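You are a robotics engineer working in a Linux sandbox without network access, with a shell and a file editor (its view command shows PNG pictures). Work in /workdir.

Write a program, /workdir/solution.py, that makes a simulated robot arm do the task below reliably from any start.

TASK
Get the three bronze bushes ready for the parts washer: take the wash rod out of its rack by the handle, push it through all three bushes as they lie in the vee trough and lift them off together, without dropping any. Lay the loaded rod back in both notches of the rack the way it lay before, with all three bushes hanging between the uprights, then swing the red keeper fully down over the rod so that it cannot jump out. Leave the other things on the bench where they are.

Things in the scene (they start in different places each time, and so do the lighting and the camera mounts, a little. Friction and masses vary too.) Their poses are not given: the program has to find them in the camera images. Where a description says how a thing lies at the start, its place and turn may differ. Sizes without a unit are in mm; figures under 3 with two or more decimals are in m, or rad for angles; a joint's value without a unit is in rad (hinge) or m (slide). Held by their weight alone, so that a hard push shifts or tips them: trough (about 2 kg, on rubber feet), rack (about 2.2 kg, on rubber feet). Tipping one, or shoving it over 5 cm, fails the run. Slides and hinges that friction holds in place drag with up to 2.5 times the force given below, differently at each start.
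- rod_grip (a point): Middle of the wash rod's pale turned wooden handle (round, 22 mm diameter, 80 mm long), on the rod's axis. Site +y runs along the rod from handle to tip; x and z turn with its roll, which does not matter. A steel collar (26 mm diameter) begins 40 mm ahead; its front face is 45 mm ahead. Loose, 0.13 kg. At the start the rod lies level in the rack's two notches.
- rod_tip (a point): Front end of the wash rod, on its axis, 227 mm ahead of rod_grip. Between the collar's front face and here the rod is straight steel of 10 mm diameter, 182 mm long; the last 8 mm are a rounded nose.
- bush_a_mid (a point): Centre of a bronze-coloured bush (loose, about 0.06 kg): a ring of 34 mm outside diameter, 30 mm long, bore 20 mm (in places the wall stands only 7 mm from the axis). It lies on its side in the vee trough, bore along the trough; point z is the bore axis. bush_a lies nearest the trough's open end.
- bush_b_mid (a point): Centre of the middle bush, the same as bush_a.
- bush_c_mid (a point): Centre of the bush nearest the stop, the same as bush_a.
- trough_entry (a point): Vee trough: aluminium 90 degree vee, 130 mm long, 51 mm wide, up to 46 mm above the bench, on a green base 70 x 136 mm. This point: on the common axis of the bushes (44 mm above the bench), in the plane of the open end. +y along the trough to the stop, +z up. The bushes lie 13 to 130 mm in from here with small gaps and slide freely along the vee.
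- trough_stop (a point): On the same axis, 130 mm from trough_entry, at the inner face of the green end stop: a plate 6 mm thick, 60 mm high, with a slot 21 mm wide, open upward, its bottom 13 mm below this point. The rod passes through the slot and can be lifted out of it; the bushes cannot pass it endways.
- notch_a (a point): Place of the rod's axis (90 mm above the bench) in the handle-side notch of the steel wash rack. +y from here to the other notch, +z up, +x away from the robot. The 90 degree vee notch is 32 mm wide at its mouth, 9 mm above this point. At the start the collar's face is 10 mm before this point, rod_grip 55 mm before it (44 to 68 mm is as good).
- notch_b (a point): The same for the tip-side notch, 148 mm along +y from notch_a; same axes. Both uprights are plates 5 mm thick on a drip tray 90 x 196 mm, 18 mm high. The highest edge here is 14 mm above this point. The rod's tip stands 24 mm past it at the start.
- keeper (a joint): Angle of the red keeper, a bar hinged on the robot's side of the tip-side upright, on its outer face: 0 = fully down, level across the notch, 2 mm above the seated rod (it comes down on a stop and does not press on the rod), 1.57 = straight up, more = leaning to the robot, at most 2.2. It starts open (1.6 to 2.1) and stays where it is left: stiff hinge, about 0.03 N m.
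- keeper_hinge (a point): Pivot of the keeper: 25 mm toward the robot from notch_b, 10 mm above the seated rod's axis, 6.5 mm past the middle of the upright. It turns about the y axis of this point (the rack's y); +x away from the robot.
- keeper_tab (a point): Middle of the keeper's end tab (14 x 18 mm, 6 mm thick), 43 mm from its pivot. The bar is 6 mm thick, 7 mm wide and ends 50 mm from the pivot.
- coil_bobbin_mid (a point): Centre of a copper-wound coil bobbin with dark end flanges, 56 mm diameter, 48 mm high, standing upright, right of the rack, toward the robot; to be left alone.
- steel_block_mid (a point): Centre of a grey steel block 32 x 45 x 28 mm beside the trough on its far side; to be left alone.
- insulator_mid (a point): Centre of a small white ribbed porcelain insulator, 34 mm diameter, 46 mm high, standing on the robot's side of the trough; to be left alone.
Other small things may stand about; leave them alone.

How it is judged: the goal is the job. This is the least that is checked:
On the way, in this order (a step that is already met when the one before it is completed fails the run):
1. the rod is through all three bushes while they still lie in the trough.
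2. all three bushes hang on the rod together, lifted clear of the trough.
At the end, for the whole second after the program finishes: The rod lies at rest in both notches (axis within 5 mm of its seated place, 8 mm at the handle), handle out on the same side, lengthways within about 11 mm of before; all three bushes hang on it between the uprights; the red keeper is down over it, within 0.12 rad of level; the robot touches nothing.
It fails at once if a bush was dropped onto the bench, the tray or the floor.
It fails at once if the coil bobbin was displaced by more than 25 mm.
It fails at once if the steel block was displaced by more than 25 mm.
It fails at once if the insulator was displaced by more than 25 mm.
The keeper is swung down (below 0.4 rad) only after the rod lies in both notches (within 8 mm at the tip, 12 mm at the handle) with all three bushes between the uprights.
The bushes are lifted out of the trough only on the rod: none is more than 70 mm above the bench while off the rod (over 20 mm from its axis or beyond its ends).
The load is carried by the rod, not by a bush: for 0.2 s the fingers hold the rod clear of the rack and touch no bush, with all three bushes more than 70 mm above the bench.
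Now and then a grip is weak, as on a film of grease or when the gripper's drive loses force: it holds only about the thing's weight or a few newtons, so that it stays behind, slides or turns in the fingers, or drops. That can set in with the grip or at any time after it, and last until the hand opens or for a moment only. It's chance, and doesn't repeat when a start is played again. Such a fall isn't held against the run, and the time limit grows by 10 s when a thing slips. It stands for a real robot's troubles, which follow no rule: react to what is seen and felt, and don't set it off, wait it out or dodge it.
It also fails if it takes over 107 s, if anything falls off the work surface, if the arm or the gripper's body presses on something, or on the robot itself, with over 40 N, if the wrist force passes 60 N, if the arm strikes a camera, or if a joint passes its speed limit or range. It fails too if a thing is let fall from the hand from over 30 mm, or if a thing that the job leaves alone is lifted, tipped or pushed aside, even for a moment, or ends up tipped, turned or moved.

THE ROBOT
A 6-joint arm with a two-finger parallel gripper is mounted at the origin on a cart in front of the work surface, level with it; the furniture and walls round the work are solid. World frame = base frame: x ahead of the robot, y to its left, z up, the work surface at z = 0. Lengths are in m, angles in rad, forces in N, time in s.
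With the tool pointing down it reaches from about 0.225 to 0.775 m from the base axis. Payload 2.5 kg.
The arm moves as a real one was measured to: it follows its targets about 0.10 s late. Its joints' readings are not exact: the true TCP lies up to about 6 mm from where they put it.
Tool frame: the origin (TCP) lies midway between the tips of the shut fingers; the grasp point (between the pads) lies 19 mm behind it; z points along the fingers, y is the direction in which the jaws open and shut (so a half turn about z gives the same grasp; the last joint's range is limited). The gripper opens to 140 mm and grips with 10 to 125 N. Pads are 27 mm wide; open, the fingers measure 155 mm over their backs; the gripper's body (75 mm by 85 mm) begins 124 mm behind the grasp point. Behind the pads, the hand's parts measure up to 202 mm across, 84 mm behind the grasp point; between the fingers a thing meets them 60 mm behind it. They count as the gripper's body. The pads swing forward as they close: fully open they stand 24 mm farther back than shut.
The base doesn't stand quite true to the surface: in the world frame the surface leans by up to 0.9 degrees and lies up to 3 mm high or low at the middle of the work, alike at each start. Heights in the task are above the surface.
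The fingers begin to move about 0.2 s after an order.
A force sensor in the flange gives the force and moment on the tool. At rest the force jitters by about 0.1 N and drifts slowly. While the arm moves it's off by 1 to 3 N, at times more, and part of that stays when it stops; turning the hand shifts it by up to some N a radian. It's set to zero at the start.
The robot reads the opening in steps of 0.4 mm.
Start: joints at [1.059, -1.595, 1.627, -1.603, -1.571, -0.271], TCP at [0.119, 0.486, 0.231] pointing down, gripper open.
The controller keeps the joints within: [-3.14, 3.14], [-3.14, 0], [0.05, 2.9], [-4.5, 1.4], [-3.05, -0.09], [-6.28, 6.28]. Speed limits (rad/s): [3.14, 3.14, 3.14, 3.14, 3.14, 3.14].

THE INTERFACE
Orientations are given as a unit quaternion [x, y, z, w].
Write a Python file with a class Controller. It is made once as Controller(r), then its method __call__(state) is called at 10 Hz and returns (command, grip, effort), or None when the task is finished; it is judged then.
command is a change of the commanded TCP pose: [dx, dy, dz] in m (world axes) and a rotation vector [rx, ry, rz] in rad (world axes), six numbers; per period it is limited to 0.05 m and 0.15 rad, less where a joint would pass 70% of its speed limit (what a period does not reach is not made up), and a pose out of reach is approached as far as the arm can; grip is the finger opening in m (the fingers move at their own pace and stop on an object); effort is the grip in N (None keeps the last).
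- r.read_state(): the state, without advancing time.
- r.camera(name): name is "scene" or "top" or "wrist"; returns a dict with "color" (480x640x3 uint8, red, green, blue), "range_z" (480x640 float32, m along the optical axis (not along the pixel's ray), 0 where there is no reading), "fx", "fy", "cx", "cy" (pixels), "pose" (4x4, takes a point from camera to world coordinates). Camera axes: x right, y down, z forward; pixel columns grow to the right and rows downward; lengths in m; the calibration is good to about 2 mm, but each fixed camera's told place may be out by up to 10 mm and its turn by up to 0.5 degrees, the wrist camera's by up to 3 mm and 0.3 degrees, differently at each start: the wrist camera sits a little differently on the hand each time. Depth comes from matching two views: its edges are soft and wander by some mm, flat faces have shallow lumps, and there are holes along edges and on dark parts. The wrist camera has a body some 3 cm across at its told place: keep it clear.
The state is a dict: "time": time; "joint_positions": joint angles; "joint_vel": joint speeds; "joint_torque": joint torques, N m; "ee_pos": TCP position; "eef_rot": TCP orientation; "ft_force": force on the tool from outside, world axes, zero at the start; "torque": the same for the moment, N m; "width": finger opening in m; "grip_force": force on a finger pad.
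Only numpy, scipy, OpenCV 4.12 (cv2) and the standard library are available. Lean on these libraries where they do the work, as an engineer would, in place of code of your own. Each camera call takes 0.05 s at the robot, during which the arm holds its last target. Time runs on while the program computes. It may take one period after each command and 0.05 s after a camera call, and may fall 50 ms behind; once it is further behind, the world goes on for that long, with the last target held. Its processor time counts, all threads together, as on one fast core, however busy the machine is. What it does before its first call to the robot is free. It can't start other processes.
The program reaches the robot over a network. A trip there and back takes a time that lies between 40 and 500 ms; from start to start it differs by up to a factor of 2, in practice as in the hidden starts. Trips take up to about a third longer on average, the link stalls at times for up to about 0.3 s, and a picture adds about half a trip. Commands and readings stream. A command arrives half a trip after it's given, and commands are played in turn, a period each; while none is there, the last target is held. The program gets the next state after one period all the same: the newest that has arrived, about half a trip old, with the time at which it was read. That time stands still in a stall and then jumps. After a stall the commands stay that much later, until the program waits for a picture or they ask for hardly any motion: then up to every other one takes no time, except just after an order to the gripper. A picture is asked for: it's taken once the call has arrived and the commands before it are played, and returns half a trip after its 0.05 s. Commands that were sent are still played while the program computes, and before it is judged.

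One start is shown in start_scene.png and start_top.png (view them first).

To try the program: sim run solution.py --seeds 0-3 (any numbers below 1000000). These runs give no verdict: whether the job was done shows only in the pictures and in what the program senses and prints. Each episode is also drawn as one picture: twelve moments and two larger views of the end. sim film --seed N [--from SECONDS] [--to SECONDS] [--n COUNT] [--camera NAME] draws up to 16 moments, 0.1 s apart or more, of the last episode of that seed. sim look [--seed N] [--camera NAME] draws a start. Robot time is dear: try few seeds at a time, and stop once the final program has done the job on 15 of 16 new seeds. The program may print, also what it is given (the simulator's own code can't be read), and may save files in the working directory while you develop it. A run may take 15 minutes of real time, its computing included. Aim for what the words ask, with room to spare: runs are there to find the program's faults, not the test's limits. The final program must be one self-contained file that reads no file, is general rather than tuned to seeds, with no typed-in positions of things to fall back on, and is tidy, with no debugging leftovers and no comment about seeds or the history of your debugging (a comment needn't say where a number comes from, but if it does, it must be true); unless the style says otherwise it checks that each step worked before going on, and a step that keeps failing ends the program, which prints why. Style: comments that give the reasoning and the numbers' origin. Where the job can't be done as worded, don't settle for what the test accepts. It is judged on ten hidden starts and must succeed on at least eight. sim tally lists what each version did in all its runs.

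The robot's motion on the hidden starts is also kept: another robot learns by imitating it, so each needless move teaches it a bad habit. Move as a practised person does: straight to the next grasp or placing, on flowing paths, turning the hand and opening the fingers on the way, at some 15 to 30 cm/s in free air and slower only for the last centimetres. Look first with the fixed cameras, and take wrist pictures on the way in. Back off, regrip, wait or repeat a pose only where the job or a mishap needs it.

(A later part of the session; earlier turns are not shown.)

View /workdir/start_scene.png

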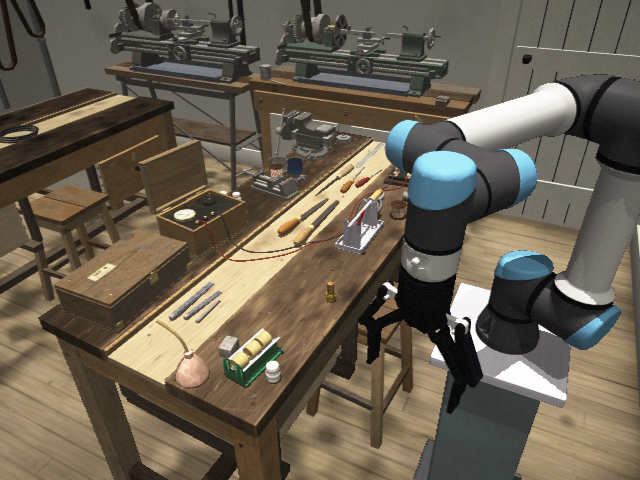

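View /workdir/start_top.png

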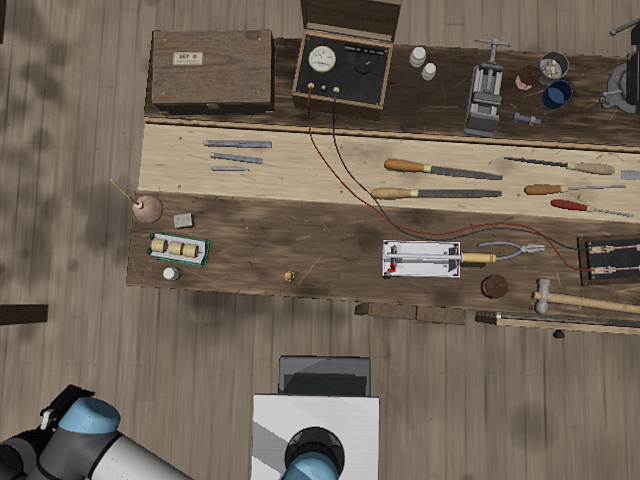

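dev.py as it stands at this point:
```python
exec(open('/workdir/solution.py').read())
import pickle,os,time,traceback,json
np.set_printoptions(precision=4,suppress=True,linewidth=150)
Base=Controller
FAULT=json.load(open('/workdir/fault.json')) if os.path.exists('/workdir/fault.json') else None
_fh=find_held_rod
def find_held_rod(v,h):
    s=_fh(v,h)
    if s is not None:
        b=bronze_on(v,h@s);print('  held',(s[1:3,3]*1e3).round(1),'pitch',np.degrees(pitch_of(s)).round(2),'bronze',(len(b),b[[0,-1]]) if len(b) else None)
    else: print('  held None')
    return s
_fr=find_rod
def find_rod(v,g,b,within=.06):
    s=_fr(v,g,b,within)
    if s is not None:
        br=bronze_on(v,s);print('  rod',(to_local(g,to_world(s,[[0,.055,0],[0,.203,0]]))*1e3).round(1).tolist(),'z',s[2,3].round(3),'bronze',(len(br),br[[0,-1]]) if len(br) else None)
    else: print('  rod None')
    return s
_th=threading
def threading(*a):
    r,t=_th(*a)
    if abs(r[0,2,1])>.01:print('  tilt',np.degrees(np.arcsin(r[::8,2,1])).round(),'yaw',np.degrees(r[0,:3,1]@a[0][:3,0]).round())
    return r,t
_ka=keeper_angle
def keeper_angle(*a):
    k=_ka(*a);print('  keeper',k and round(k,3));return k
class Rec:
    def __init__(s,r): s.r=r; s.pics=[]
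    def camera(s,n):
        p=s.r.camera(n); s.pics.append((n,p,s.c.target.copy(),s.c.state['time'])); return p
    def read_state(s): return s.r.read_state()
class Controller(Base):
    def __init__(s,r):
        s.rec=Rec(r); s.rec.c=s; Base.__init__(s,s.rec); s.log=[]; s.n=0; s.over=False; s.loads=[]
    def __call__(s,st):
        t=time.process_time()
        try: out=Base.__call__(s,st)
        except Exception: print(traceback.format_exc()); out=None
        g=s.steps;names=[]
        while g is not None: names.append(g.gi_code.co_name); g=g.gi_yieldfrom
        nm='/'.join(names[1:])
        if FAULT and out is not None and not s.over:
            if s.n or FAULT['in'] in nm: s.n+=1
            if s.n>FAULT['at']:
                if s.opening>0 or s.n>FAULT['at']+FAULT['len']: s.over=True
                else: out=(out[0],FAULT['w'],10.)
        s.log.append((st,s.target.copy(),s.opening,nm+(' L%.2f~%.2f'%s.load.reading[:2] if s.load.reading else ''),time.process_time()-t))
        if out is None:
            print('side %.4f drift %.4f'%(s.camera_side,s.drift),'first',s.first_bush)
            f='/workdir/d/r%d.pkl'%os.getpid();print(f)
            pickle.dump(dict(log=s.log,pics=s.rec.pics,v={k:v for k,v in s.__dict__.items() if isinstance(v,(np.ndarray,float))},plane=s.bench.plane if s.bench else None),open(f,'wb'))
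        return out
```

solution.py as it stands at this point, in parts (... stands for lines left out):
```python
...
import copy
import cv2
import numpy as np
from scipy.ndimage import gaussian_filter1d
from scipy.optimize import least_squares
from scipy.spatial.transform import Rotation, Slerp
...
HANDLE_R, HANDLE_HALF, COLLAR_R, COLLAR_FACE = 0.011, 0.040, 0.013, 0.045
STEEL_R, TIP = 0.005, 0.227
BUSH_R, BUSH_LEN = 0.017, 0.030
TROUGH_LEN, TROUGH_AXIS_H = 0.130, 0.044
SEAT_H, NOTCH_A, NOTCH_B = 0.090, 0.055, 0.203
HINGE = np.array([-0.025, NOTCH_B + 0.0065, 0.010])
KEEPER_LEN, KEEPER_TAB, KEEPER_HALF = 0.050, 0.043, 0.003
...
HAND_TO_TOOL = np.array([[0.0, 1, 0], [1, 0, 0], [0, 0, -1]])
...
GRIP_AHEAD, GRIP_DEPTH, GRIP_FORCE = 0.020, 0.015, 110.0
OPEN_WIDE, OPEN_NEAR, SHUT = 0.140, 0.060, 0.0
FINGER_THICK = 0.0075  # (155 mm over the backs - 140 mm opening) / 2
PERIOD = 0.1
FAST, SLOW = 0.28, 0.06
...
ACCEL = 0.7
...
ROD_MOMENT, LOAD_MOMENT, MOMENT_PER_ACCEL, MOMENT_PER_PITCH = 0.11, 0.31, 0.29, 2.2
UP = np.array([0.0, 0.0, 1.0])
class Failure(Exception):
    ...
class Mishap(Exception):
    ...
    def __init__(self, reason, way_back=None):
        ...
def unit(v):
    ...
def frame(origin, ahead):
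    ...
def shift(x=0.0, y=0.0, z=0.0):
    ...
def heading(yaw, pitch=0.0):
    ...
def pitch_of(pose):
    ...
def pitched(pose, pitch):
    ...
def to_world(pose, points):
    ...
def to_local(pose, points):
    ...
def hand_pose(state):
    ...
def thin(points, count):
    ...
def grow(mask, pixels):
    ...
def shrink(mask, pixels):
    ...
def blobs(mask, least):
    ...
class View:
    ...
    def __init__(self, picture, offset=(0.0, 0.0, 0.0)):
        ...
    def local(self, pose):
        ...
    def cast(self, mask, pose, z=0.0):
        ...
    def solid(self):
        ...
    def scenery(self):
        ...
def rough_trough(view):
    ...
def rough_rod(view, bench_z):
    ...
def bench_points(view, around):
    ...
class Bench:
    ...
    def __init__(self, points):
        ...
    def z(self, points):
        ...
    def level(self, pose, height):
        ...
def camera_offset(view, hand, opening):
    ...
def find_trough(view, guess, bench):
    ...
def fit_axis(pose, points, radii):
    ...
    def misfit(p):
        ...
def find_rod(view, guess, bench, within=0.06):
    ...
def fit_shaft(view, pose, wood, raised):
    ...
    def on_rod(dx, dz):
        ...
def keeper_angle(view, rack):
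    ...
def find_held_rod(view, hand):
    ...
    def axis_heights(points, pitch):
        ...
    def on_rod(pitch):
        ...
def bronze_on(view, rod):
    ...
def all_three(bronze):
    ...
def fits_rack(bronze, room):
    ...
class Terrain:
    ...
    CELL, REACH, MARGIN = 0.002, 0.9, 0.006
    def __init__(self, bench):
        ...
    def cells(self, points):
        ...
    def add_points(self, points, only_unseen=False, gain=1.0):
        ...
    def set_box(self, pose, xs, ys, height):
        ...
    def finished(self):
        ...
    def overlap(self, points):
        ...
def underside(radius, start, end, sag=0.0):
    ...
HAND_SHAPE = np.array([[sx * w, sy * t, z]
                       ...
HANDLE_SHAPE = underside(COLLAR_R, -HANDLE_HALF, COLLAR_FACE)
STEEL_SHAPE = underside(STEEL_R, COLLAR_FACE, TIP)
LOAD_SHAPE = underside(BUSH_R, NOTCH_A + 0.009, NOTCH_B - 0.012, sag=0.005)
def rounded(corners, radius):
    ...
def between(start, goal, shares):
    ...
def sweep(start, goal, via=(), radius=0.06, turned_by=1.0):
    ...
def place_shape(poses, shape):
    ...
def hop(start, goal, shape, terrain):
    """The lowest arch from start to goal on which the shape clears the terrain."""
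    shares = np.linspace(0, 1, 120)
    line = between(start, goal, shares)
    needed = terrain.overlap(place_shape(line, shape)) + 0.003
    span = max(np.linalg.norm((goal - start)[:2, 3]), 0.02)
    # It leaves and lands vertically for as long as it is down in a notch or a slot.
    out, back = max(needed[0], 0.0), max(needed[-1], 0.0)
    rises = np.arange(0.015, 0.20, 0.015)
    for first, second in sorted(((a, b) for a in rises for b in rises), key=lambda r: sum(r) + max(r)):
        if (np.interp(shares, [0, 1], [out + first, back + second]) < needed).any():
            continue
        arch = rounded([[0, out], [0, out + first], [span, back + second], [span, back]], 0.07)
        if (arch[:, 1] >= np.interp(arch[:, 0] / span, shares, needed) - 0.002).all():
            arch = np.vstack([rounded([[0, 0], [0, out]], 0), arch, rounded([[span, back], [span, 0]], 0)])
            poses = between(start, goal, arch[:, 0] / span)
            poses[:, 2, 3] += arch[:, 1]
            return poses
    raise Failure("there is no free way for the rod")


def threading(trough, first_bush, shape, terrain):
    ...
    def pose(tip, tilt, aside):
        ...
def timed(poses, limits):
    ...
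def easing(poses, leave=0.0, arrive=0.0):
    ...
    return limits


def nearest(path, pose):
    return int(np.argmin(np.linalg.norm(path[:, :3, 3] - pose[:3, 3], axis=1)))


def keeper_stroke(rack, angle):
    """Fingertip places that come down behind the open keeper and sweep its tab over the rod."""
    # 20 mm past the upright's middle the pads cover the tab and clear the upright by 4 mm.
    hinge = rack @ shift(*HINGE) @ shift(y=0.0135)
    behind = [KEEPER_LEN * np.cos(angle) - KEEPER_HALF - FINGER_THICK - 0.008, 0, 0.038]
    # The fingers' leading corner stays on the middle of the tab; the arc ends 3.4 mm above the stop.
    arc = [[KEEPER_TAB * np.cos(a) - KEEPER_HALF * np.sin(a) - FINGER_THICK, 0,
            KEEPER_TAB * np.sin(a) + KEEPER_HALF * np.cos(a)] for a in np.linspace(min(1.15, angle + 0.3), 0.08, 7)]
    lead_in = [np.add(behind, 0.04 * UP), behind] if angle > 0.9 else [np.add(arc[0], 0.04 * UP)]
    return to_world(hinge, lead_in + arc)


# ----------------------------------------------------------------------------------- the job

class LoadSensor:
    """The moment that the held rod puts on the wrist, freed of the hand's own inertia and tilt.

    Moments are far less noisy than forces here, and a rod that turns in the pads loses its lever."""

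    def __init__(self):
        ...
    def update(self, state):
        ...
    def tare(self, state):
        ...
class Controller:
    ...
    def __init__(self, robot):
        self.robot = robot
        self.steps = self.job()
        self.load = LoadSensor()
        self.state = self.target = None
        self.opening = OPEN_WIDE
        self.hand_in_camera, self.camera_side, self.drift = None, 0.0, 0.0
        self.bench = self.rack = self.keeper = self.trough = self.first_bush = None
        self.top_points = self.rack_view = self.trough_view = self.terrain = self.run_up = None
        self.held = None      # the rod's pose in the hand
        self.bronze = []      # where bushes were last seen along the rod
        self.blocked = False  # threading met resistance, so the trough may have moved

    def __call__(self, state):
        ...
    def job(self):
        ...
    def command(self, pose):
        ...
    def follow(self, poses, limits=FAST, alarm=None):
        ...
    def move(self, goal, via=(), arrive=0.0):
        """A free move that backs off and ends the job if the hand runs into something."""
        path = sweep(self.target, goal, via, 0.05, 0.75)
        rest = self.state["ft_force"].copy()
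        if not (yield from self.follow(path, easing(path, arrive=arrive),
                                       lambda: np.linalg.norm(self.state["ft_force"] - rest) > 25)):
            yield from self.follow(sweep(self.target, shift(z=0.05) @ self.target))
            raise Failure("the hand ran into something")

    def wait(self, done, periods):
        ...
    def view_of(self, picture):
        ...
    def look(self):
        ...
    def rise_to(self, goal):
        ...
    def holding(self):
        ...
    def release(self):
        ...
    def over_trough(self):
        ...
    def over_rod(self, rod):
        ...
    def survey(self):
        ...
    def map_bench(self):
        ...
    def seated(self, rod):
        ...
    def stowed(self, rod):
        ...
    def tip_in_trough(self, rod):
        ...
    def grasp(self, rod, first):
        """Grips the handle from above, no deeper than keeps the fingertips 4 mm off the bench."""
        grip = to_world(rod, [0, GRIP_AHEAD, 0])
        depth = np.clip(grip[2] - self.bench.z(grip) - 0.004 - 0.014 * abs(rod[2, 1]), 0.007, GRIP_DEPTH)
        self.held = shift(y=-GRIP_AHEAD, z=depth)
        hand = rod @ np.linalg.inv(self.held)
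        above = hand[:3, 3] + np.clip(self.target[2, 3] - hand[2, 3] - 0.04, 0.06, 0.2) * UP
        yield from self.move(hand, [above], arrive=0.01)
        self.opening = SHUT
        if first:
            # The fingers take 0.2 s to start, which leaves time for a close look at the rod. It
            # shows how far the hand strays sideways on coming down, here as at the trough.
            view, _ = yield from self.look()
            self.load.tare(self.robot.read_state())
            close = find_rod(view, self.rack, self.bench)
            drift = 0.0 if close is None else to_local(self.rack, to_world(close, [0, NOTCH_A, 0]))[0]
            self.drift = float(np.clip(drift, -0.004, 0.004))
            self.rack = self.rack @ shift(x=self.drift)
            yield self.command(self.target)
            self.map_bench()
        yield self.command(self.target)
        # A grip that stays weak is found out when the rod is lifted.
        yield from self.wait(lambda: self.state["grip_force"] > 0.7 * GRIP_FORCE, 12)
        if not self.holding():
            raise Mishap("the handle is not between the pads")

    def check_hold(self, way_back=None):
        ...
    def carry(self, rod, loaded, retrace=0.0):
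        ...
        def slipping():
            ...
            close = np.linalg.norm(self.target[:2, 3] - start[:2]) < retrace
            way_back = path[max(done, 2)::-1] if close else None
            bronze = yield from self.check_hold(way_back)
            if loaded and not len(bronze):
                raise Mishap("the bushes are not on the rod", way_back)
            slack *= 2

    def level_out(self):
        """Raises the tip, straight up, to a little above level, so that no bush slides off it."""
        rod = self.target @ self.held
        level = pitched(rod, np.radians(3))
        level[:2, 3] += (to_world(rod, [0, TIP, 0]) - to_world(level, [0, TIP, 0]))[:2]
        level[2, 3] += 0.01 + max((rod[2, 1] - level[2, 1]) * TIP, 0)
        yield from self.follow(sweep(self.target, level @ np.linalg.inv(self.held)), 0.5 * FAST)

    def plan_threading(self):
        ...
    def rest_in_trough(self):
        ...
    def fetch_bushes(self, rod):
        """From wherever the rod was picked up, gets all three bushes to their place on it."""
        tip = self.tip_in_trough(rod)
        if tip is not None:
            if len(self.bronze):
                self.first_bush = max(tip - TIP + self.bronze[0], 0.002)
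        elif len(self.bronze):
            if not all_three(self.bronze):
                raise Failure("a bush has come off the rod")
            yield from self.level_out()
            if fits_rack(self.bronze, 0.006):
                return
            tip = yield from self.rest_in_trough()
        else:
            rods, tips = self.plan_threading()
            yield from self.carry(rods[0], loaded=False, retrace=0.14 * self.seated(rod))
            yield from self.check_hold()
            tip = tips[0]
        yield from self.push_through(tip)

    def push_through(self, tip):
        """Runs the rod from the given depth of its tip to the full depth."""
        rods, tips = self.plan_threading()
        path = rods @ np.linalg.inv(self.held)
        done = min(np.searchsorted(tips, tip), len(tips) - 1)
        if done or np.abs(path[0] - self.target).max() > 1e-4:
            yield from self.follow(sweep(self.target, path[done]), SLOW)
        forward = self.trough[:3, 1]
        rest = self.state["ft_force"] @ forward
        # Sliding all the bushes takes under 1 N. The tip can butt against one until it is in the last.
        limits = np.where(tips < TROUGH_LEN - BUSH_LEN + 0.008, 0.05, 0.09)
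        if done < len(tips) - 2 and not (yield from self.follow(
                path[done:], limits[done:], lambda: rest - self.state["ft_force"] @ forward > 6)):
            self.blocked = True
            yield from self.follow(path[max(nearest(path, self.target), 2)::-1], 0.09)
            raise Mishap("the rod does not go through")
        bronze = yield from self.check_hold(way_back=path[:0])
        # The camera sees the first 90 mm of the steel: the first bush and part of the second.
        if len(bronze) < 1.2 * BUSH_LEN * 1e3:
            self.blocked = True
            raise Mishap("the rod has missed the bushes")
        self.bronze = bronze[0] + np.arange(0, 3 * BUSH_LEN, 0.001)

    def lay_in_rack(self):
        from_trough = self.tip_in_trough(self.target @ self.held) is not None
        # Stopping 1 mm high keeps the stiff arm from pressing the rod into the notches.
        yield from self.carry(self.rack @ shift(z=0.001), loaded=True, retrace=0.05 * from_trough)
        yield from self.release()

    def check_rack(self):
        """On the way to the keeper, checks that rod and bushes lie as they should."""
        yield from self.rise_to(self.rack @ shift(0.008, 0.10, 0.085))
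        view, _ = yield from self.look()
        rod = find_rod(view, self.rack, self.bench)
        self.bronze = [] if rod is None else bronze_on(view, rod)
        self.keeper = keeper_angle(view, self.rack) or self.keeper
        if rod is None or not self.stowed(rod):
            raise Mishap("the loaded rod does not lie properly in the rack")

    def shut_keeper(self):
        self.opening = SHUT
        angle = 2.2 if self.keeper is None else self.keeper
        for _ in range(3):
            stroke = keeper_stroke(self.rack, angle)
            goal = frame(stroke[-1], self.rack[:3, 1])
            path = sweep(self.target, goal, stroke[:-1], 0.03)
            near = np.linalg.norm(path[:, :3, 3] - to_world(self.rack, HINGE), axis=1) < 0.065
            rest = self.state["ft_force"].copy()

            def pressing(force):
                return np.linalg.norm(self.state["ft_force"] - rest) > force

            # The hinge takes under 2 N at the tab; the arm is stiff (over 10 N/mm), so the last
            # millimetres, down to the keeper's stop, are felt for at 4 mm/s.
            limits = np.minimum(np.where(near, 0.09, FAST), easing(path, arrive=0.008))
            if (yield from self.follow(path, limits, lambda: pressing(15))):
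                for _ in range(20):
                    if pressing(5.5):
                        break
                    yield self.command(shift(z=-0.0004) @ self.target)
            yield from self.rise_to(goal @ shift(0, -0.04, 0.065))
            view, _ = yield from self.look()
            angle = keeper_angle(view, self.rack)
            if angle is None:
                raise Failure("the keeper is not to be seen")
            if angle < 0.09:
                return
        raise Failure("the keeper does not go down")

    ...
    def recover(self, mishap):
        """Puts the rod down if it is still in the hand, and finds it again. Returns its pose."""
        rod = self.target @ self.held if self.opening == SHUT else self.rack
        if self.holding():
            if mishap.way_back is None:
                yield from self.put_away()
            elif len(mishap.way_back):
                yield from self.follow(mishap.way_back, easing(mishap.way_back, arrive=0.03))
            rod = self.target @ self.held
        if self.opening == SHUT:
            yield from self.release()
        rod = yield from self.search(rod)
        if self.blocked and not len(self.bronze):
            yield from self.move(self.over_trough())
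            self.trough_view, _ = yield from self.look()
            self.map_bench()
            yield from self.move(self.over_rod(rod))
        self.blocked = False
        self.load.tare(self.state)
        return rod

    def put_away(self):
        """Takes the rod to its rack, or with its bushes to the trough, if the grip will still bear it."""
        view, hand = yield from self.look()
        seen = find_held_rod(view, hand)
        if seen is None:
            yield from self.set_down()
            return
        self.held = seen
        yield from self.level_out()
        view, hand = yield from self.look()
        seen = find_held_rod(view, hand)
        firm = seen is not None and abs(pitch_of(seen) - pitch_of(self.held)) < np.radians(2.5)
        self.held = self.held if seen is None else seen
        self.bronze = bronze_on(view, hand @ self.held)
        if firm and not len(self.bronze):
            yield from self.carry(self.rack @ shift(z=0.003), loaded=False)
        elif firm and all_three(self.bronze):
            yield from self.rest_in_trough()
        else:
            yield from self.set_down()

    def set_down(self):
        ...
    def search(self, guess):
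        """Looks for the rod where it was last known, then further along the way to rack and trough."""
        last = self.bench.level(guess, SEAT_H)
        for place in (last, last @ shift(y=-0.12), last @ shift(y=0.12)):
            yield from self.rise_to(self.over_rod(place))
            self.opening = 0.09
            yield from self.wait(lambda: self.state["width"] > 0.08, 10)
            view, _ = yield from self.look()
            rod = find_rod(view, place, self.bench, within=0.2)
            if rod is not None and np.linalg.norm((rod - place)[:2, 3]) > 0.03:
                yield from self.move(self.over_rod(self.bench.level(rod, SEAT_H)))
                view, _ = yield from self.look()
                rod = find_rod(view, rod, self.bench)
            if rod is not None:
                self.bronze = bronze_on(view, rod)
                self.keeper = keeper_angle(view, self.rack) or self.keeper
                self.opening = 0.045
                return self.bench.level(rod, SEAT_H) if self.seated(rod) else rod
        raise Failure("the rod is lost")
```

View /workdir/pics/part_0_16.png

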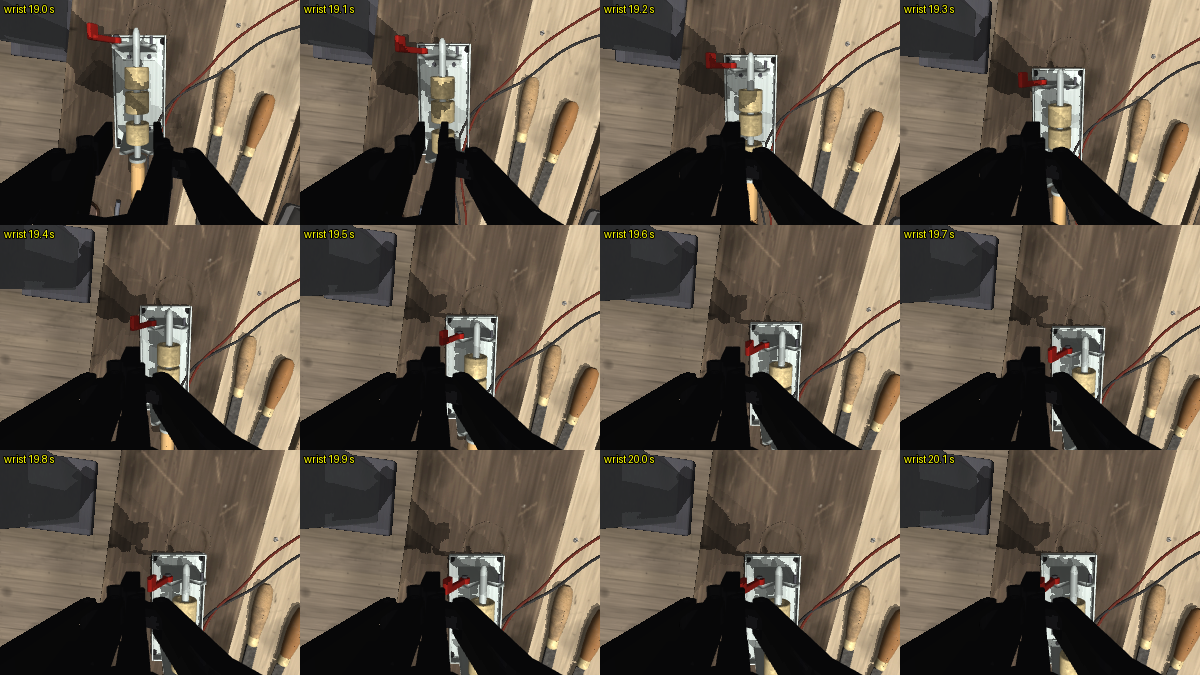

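```bash
cd /workdir; python3 - <<'E'
import pickle,glob,itertools
for f in sorted(glob.glob('d/r*.pkl')):
  L=pickle.load(open(f,'rb'))['log']
  x=[(round(l[0]['width']*1e3,1),round(l[0]['grip_force'])) for l in L if l[2]==0 and l[0]['width']>.01 and l[0]['width']<.025 and 'keeper' not in l[3]]
  print(f,[(k,len(list(g))) for k,g in itertools.groupby(x)])
E
```

```text
d/r1285.pkl []
d/r1376.pkl [((23.1, 2), 1), ((16.3, 110), 1)]
d/r1433.pkl [((21.2, 10), 1), ((16.3, 110), 4), ((16.3, 109), 82)]
d/r1509.pkl [((16.3, 110), 3), ((16.3, 109), 73)]
d/r1511.pkl [((19.7, 37), 1), ((15.9, 109), 78)]
d/r1512.pkl [((23.1, 0), 1), ((16.3, 110), 3), ((16.3, 109), 61), ((16.3, 110), 1), ((16.3, 109), 17)]
d/r1514.pkl [((18.1, 62), 1), ((15.9, 110), 2), ((15.9, 109), 62), ((15.9, 108), 14), ((15.9, 109), 1)]
d/r1671.pkl [((16.3, 110), 3), ((16.3, 109), 79)]
d/r1673.pkl []
d/r1674.pkl [((23.1, 1), 1), ((15.9, 110), 3), ((15.9, 109), 84)]
d/r1676.pkl []
d/r1837.pkl [((16.3, 110), 92)]
d/r1838.pkl [((16.3, 110), 3), ((16.3, 109), 98)]
d/r1840.pkl [((16.3, 110), 3), ((16.3, 109), 89)]
d/r1869.pkl [((16.3, 110), 3), ((16.3, 109), 26), ((15.9, 109), 48), ((16.3, 111), 3), ((16.3, 110), 11), ((16.3, 104), 1), ((15.9, 110), 58), ((17.0, 96), 1), ((16.3, 111), 2), ((16.3, 110), 92)]
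d/r1877.pkl [((15.9, 110), 3), ((15.9, 109), 88)]
d/r1885.pkl [((16.6, 110), 98)]
d/r1893.pkl [((16.3, 110), 2), ((16.3, 109), 1), ((19.7, 38), 1), ((19.7, 37), 1), ((15.9, 114), 99)]
```

```bash
cd /workdir; python3 - <<'E'
s=open('solution.py').read()
def rep(a,b):
    global s
    assert s.count(a)==1,a
    s=s.replace(a,b)
def between(a,b,new):
    global s
    i=s.index(a);j=s.index(b,i) if b else len(s)
    s=s[:i]+new+s[j:]
between('def keeper_stroke(','# ----------------------------------------------------------------------------------- the job','''def keeper_stroke(hand, rack, angle):
    """The shut hand's path down behind the open keeper and round with its tab, and the speed limits."""
    # 20 mm past the upright's middle the pads cover the tab and clear the upright by 4 mm.
    hinge = rack @ shift(*HINGE) @ shift(y=0.0135)
    # The fingers' leading corner stays on the middle of the tab; the arc ends 3.4 mm above the stop.
    places = [[KEEPER_TAB * np.cos(a) - KEEPER_HALF * np.sin(a) - FINGER_THICK, 0,
               KEEPER_TAB * np.sin(a) + KEEPER_HALF * np.cos(a)] for a in np.linspace(min(1.15, angle + 0.3), 0.08, 7)]
    if angle > 0.9:
        # Pushed level, a keeper that leans back locks against the finger by friction. So the finger
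        # leans with it and rises a little faster than its end does, until it stands upright.
        rising = [[KEEPER_LEN * np.cos(a) - KEEPER_HALF - FINGER_THICK, 0, KEEPER_LEN * np.sin(a) - 0.011 - 0.012 * (a - 1.5)]
                  for a in np.linspace(max(angle, 1.5), 1.5, 3)[:3 if angle > 1.7 else 1]]
        places = [np.add(rising[0], [-0.012, 0, -0.003])] + rising + places
    places = to_world(hinge, [np.multiply(places[0], [1, 1, 0]) + (KEEPER_LEN + 0.025) * UP] + places)
    path = sweep(hand, frame(places[-1], rack[:3, 1]), places[:-1], 0.03, 0.5)
    behind, upright = (np.argmin(np.linalg.norm(path[:, :3, 3] - places[i], axis=1)) for i in (1, -7))
    if angle > 1.6:
        lean = np.interp(np.arange(len(path)), [0, behind, upright + 10], [0, 0.5 * (angle - 1.6), 0])
        path[:, :3, :3] = Rotation.from_rotvec(np.outer(-lean, rack[:3, 1])).as_matrix() @ path[:, :3, :3]
    limits = easing(path, arrive=0.008)
    limits[behind:] = np.minimum(limits[behind:], 0.09)
    return path, limits


''')
between("            stroke = keeper_stroke","            rest = self.state","            path, limits = keeper_stroke(self.target, self.rack, angle)\n")
rep("            limits = np.minimum(np.where(near, 0.09, FAST), easing(path, arrive=0.008))\n","")
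rep("self.rise_to(goal @ shift(0, -0.04, 0.065))","self.rise_to(path[-1] @ shift(0, -0.04, 0.065))")
rep("    rises = np.arange(0.015, 0.20, 0.015)\n    for first, second in sorted(((a, b) for a in rises for b in rises), key=lambda r: sum(r) + max(r)):",
"    rises = np.arange(0.015, 0.20, 0.015)\n    firsts = rises if out else np.append(0.001, rises)\n    for first, second in sorted(((a, b) for a in firsts for b in rises), key=lambda r: sum(r) + max(r)):")
between("        # A grip that stays weak is found","    def level_out",'''        firm = yield from self.wait(lambda: self.state["grip_force"] > 0.95 * GRIP_FORCE, 12)
        if not (firm and self.holding()):
            raise Mishap("the pads have no firm grip on the handle", way_back=[])
        self.grip = self.state["width"], self.state["grip_force"]

    def grip_changed(self):
        """A sound grip reads dead steady; a step in width or force means that the rod may have moved."""
        width, force = self.grip
        return abs(self.state["width"] - width) > 0.0002 or abs(self.state["grip_force"] - force) > 4

    def check_hold(self, way_back=None):
        """Looks at the rod in the hand. After a small slip it takes the new pose and returns True."""
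        view, hand = yield from self.look()
        seen = find_held_rod(view, hand)
        state = self.robot.read_state()
        self.grip = state["width"], state["grip_force"]
        if seen is None:
            raise Mishap("the rod is no longer in the hand", way_back)
        self.in_sight = bronze_on(view, hand @ seen)
        turned, slid = abs(pitch_of(seen) - pitch_of(self.held)), np.linalg.norm((seen - self.held)[:3, 3])
        # Beyond 8 degrees the bushes begin to slide, and the leaning hand needs too much room.
        if abs(pitch_of(seen)) > np.radians(8) or slid > 0.009 or seen[2, 3] < 0.005:
            raise Mishap("the rod has slipped in the hand", way_back)
        # The picture gives the pitch to about 0.4 degrees and the place to 2 mm.
        if turned < np.radians(0.9) and slid < 0.003:
            return False
        self.held = seen
        return True

    def carry(self, rod, loaded, retrace=0.0):
        """Takes the held rod to a pose over everything in between, feeling for a slip on the way.

        Within the distance retrace of the start, a rod that slips is taken back the way it came."""
        load_shape = np.vstack([HANDLE_SHAPE, STEEL_SHAPE] + [LOAD_SHAPE] * loaded)
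        expected, slack = (LOAD_MOMENT, 0.12) if loaded else (ROD_MOMENT, 0.06)
        start, trail, odd = self.target[:3, 3], [self.target], 0

        def slipping():
            nonlocal expected, odd
            trail.append(self.target)
            if self.grip_changed():
                return True
            if self.load.reading is None:
                return False
            moment, doubt, place = self.load.reading
            if min(np.linalg.norm(place - start), np.linalg.norm(place - path[-1, :3, 3])) < 0.010:
                return False  # the rod may still, or already, be resting on something
            # A hiccup of the link jolts the arm for one period, so it takes two odd readings in a row.
            surprise, before = moment - expected, odd
            odd = np.sign(surprise) * (abs(surprise) > slack + doubt)
            expected += 0.15 * surprise * (not odd)
            return odd * before > 0 or abs(surprise) > 1.0

        path, slips = None, 0
        for stops in range(6):
            if path is None:
                shape = np.vstack([HAND_SHAPE, to_world(self.held, load_shape)])
                path = hop(self.target, rod @ np.linalg.inv(self.held), shape, self.terrain)
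            # Lifting off gently lets the wrist feel the load before the hand moves on.
            if (yield from self.follow(path, easing(path, 0.0 if stops else 0.03, 0.012), slipping)):
                return
            close = np.linalg.norm(self.target[:2, 3] - start[:2]) < retrace
            way_back = np.array([self.target] + trail[::-1]) if close else None
            path = path[min(nearest(path, self.target), len(path) - 3):]
            slipped = yield from self.check_hold(way_back)
            slips += slipped
            if slips > 1 or self.grip[1] < 0.7 * GRIP_FORCE:
                raise Mishap("the grip is too weak to carry the rod", way_back)
            if loaded and not len(self.in_sight):
                raise Mishap("the bushes are not on the rod", way_back)
            if slipped:
                # Raising the tip again shows whether the grip has come back.
                yield from self.level_out()
                if (yield from self.check_hold(way_back)):
                    raise Mishap("the rod turns in the hand", way_back)
                path = None
            else:
                slack *= 1.5
            odd = 0
        raise Mishap("the rod keeps being disturbed on its way")

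''')
rep("""            yield from self.check_hold()
            tip = tips[0]
""","""            tip = tips[0]
""")
between("    def push_through(","    def lay_in_rack",'''    def push_through(self, tip):
        """Runs the rod from the given depth of its tip to the full depth."""
        forward = self.trough[:3, 1]

        def resisted():
            return (rest - self.state["ft_force"]) @ forward > 6  # sliding all the bushes takes under 1 N

        checked = False
        for _ in range(4):
            rods, tips = self.plan_threading()
            path = rods @ np.linalg.inv(self.held)
            done = min(np.searchsorted(tips, tip), len(tips) - 1)
            if np.abs(path[done] - self.target).max() > 1e-4:
                yield from self.follow(sweep(self.target, path[done]), SLOW)
            if done == 0 and (yield from self.check_hold()):
                if checked:
                    raise Mishap("the rod turns in the hand")
                checked = True
                continue
            rest = self.state["ft_force"].copy()
            # The tip can butt against a bush until it is in the last one.
            limits = np.where(tips < TROUGH_LEN - BUSH_LEN + 0.008, 0.05, 0.09)
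            if done > len(tips) - 3 or (yield from self.follow(
                    path[done:], limits[done:], lambda: resisted() or self.grip_changed())):
                break
            done = max(nearest(path, self.target), 2)
            tip, stuck = tips[done], resisted()
            if not stuck:
                yield from self.check_hold()
                # A tip that has sunk below the bores is pushing the bushes along instead of entering.
                sunk = to_local(self.trough, to_world(self.target @ self.held, [0, TIP, 0]))[2] < -0.007
                if not sunk or tip > TROUGH_LEN - 2 * BUSH_LEN:
                    continue
            yield from self.follow(path[done::-1], 0.09)
            tip, checked = tips[0], True
            if stuck and not (yield from self.check_hold()):
                self.blocked = True
                raise Mishap("the rod does not go through")
        else:
            raise Mishap("the rod keeps slipping while it is pushed in")
        yield from self.check_threaded()

    def check_threaded(self):
        """Checks that the bushes are on the rod, where they will come to hang between the uprights."""
        for _ in range(3):
            slipped = yield from self.check_hold(way_back=[])
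            if slipped or self.grip[1] < 0.7 * GRIP_FORCE:
                raise Mishap("the grip has given way in the trough", way_back=[])
            # The camera sees the first 90 mm of the steel: the first bush and part of the second.
            if len(self.in_sight) < 0.7 * BUSH_LEN * 1e3:
                self.blocked = True
                raise Mishap("the rod has missed the bushes")
            first = self.in_sight[0]
            if NOTCH_A + 0.008 < first < NOTCH_B - 3 * BUSH_LEN - 0.012:
                self.bronze = first + np.arange(0, 3 * BUSH_LEN, 0.001)
                return
            further = np.clip(first, NOTCH_A + 0.014, NOTCH_B - 3 * BUSH_LEN - 0.02)
            yield from self.follow(sweep(self.target, shift(*(first - further) * self.trough[:3, 1]) @ self.target), SLOW)
        raise Mishap("the bushes do not come to their place on the rod", way_back=[])

''')
rep("        self.bronze = []      # where bushes were last seen along the rod\n","        self.grip = None      # width and force of the grip when it was last checked\n        self.bronze = []      # the places along the rod that bushes take up\n        self.in_sight = []    # those of them that showed in the last picture of the held rod\n")
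rep("        self.load.tare(self.state)\n","")
rep("                self.opening = 0.045\n","                self.load.tare(self.robot.read_state())\n                self.opening = 0.045\n")
rep("""        self.bronze = bronze_on(view, hand @ self.held)
        if firm and not len""","""        self.bronze = bronze_on(view, hand @ self.held)
        state = self.robot.read_state()
        self.grip = state["width"], state["grip_force"]
        if firm and not len""")
rep("if abs(pitch_of(seen)) > np.radians(8) or slid","if turned > np.radians(8) or slid")
open('solution.py','w').write(s)

s=open('dev.py').read()
s=s.replace("        t=time.process_time()\n","""        t=time.process_time()
        st=s.mask(st)
""").replace("    def read_state(s): return s.r.read_state()","    def read_state(s): return s.c.mask(s.r.read_state())").replace("    def __call__(s,st):","""    def mask(s,st):
        if FAULT and FAULT.get('mask') and s.n>FAULT['at'] and s.grip and s.opening==0 and not getattr(s,'opened',0) and .012<st['width']<.024: st=dict(st,width=s.grip[0],grip_force=s.grip[1])
        if s.n and s.opening>0: s.opened=1
        return st
    def __call__(s,st):""")
open('dev.py','w').write(s)
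E
sim run dev.py --seeds 16,1,3,4 | grep -v drawn
```

```text
seed 16: ran (25.23 s, 0.07 s of it while the program computed)
  peaks (forces smoothed over 0.04 s; joint_speed as a share of its limit): {'wrist_N': 12.3, 'joint_speed': 0.27}
  printed:
      rod [[6.6, 65.9, -1.4], [3.1, 213.8, -0.8]] z 0.087 bronze None
      rod [[-1.3, 55.4, 0.2], [-1.4, 203.4, 1.3]] z 0.087 bronze None
      keeper 2.014
      held [-19.8  15.1] pitch 0.23 bronze None
      held [-19.8  15. ] pitch 0.34 bronze (58, array([0.067, 0.138]))
      rod [[1.4, 55.3, -0.6], [1.7, 203.3, 0.3]] z 0.086 bronze (94, array([0.066, 0.176]))
      keeper 2.013
      keeper 0.002
    Done at 23.6 s
    side 0.0003 drift -0.0013 first 0.016783311327445566
    /workdir/d/r2055.pkl
seed 1: ran (31.66 s, 0.07 s of it while the program computed)
  peaks (forces smoothed over 0.04 s; joint_speed as a share of its limit): {'wrist_N': 14.14, 'joint_speed': 0.28}
  printed:
      rod [[6.4, 42.8, -5.3], [-2.6, 190.5, -4.6]] z 0.083 bronze None
      rod [[-1.5, 56.1, 1.4], [-1.7, 204.1, 2.6]] z 0.085 bronze None
      keeper 1.91
      held [-19.2  16.2] pitch -2.46 bronze None
    At 8.2 s: the grip is too weak to carry the rod
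      rod [[-0.0, 54.5, 0.3], [-0.1, 202.4, 1.6]] z 0.084 bronze None
      keeper 1.914
      held [-19.1  16.2] pitch 0.25 bronze None
      held [-19.1  16.1] pitch 0.33 bronze (63, array([0.067, 0.137]))
      rod [[1.3, 54.9, 0.0], [1.3, 202.9, 1.0]] z 0.083 bronze (93, array([0.067, 0.175]))
      keeper 1.908
      keeper 0.022
    Done at 29.9 s
    side 0.0019 drift -0.0015 first 0.017112871073344166
    /workdir/d/r2052.pkl
seed 3: ran (25.31 s, 0.07 s of it while the program computed)
  peaks (forces smoothed over 0.04 s; joint_speed as a share of its limit): {'wrist_N': 14.23, 'joint_speed': 0.26}
  printed:
      rod [[-4.8, 65.3, -7.4], [-11.9, 213.2, -6.9]] z 0.085 bronze None
      rod [[-0.9, 56.4, 1.0], [-1.0, 204.4, 2.4]] z 0.086 bronze None
      keeper 1.557
      held [-18.9  15.1] pitch 0.32 bronze None
      held [-18.9  15.1] pitch 0.38 bronze (60, array([0.066, 0.137]))
      rod [[1.0, 54.8, -0.2], [0.3, 202.8, 0.6]] z 0.085 bronze (92, array([0.067, 0.176]))
      keeper 1.548
      keeper 0.019
    Done at 23.5 s
    side -0.0004 drift -0.0009 first 0.019008392364702087
    /workdir/d/r2056.pkl
seed 4: ran (24.18 s, 0.09 s of it while the program computed)
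  peaks (forces smoothed over 0.04 s; joint_speed as a share of its limit): {'wrist_N': 15.29, 'joint_speed': 0.21}
  printed:
      rod [[6.0, 58.4, 5.9], [-2.6, 206.1, 6.4]] z 0.081 bronze None
      rod [[-1.2, 55.1, 1.0], [-1.6, 203.1, 2.2]] z 0.082 bronze None
      keeper 1.892
      tilt [-3. -3. -3. -3. -2. -2. -1. -0. -0. -0. -0.] yaw -2.0
      tilt [-3. -3. -3. -3. -2. -2. -1. -0. -0. -0. -0.] yaw -2.0
      held [-19.8  15. ] pitch 0.36 bronze None
      held [-19.8  14.9] pitch 0.45 bronze (65, array([0.067, 0.138]))
      rod [[1.3, 54.8, -0.2], [0.9, 202.8, 0.7]] z 0.081 bronze (93, array([0.067, 0.173]))
      keeper 1.886
      keeper 0.013
    Done at 22.5 s
    side -0.0008 drift -0.0012 first 0.018116839628450718
    /workdir/d/r2060.pkl
4 run
```

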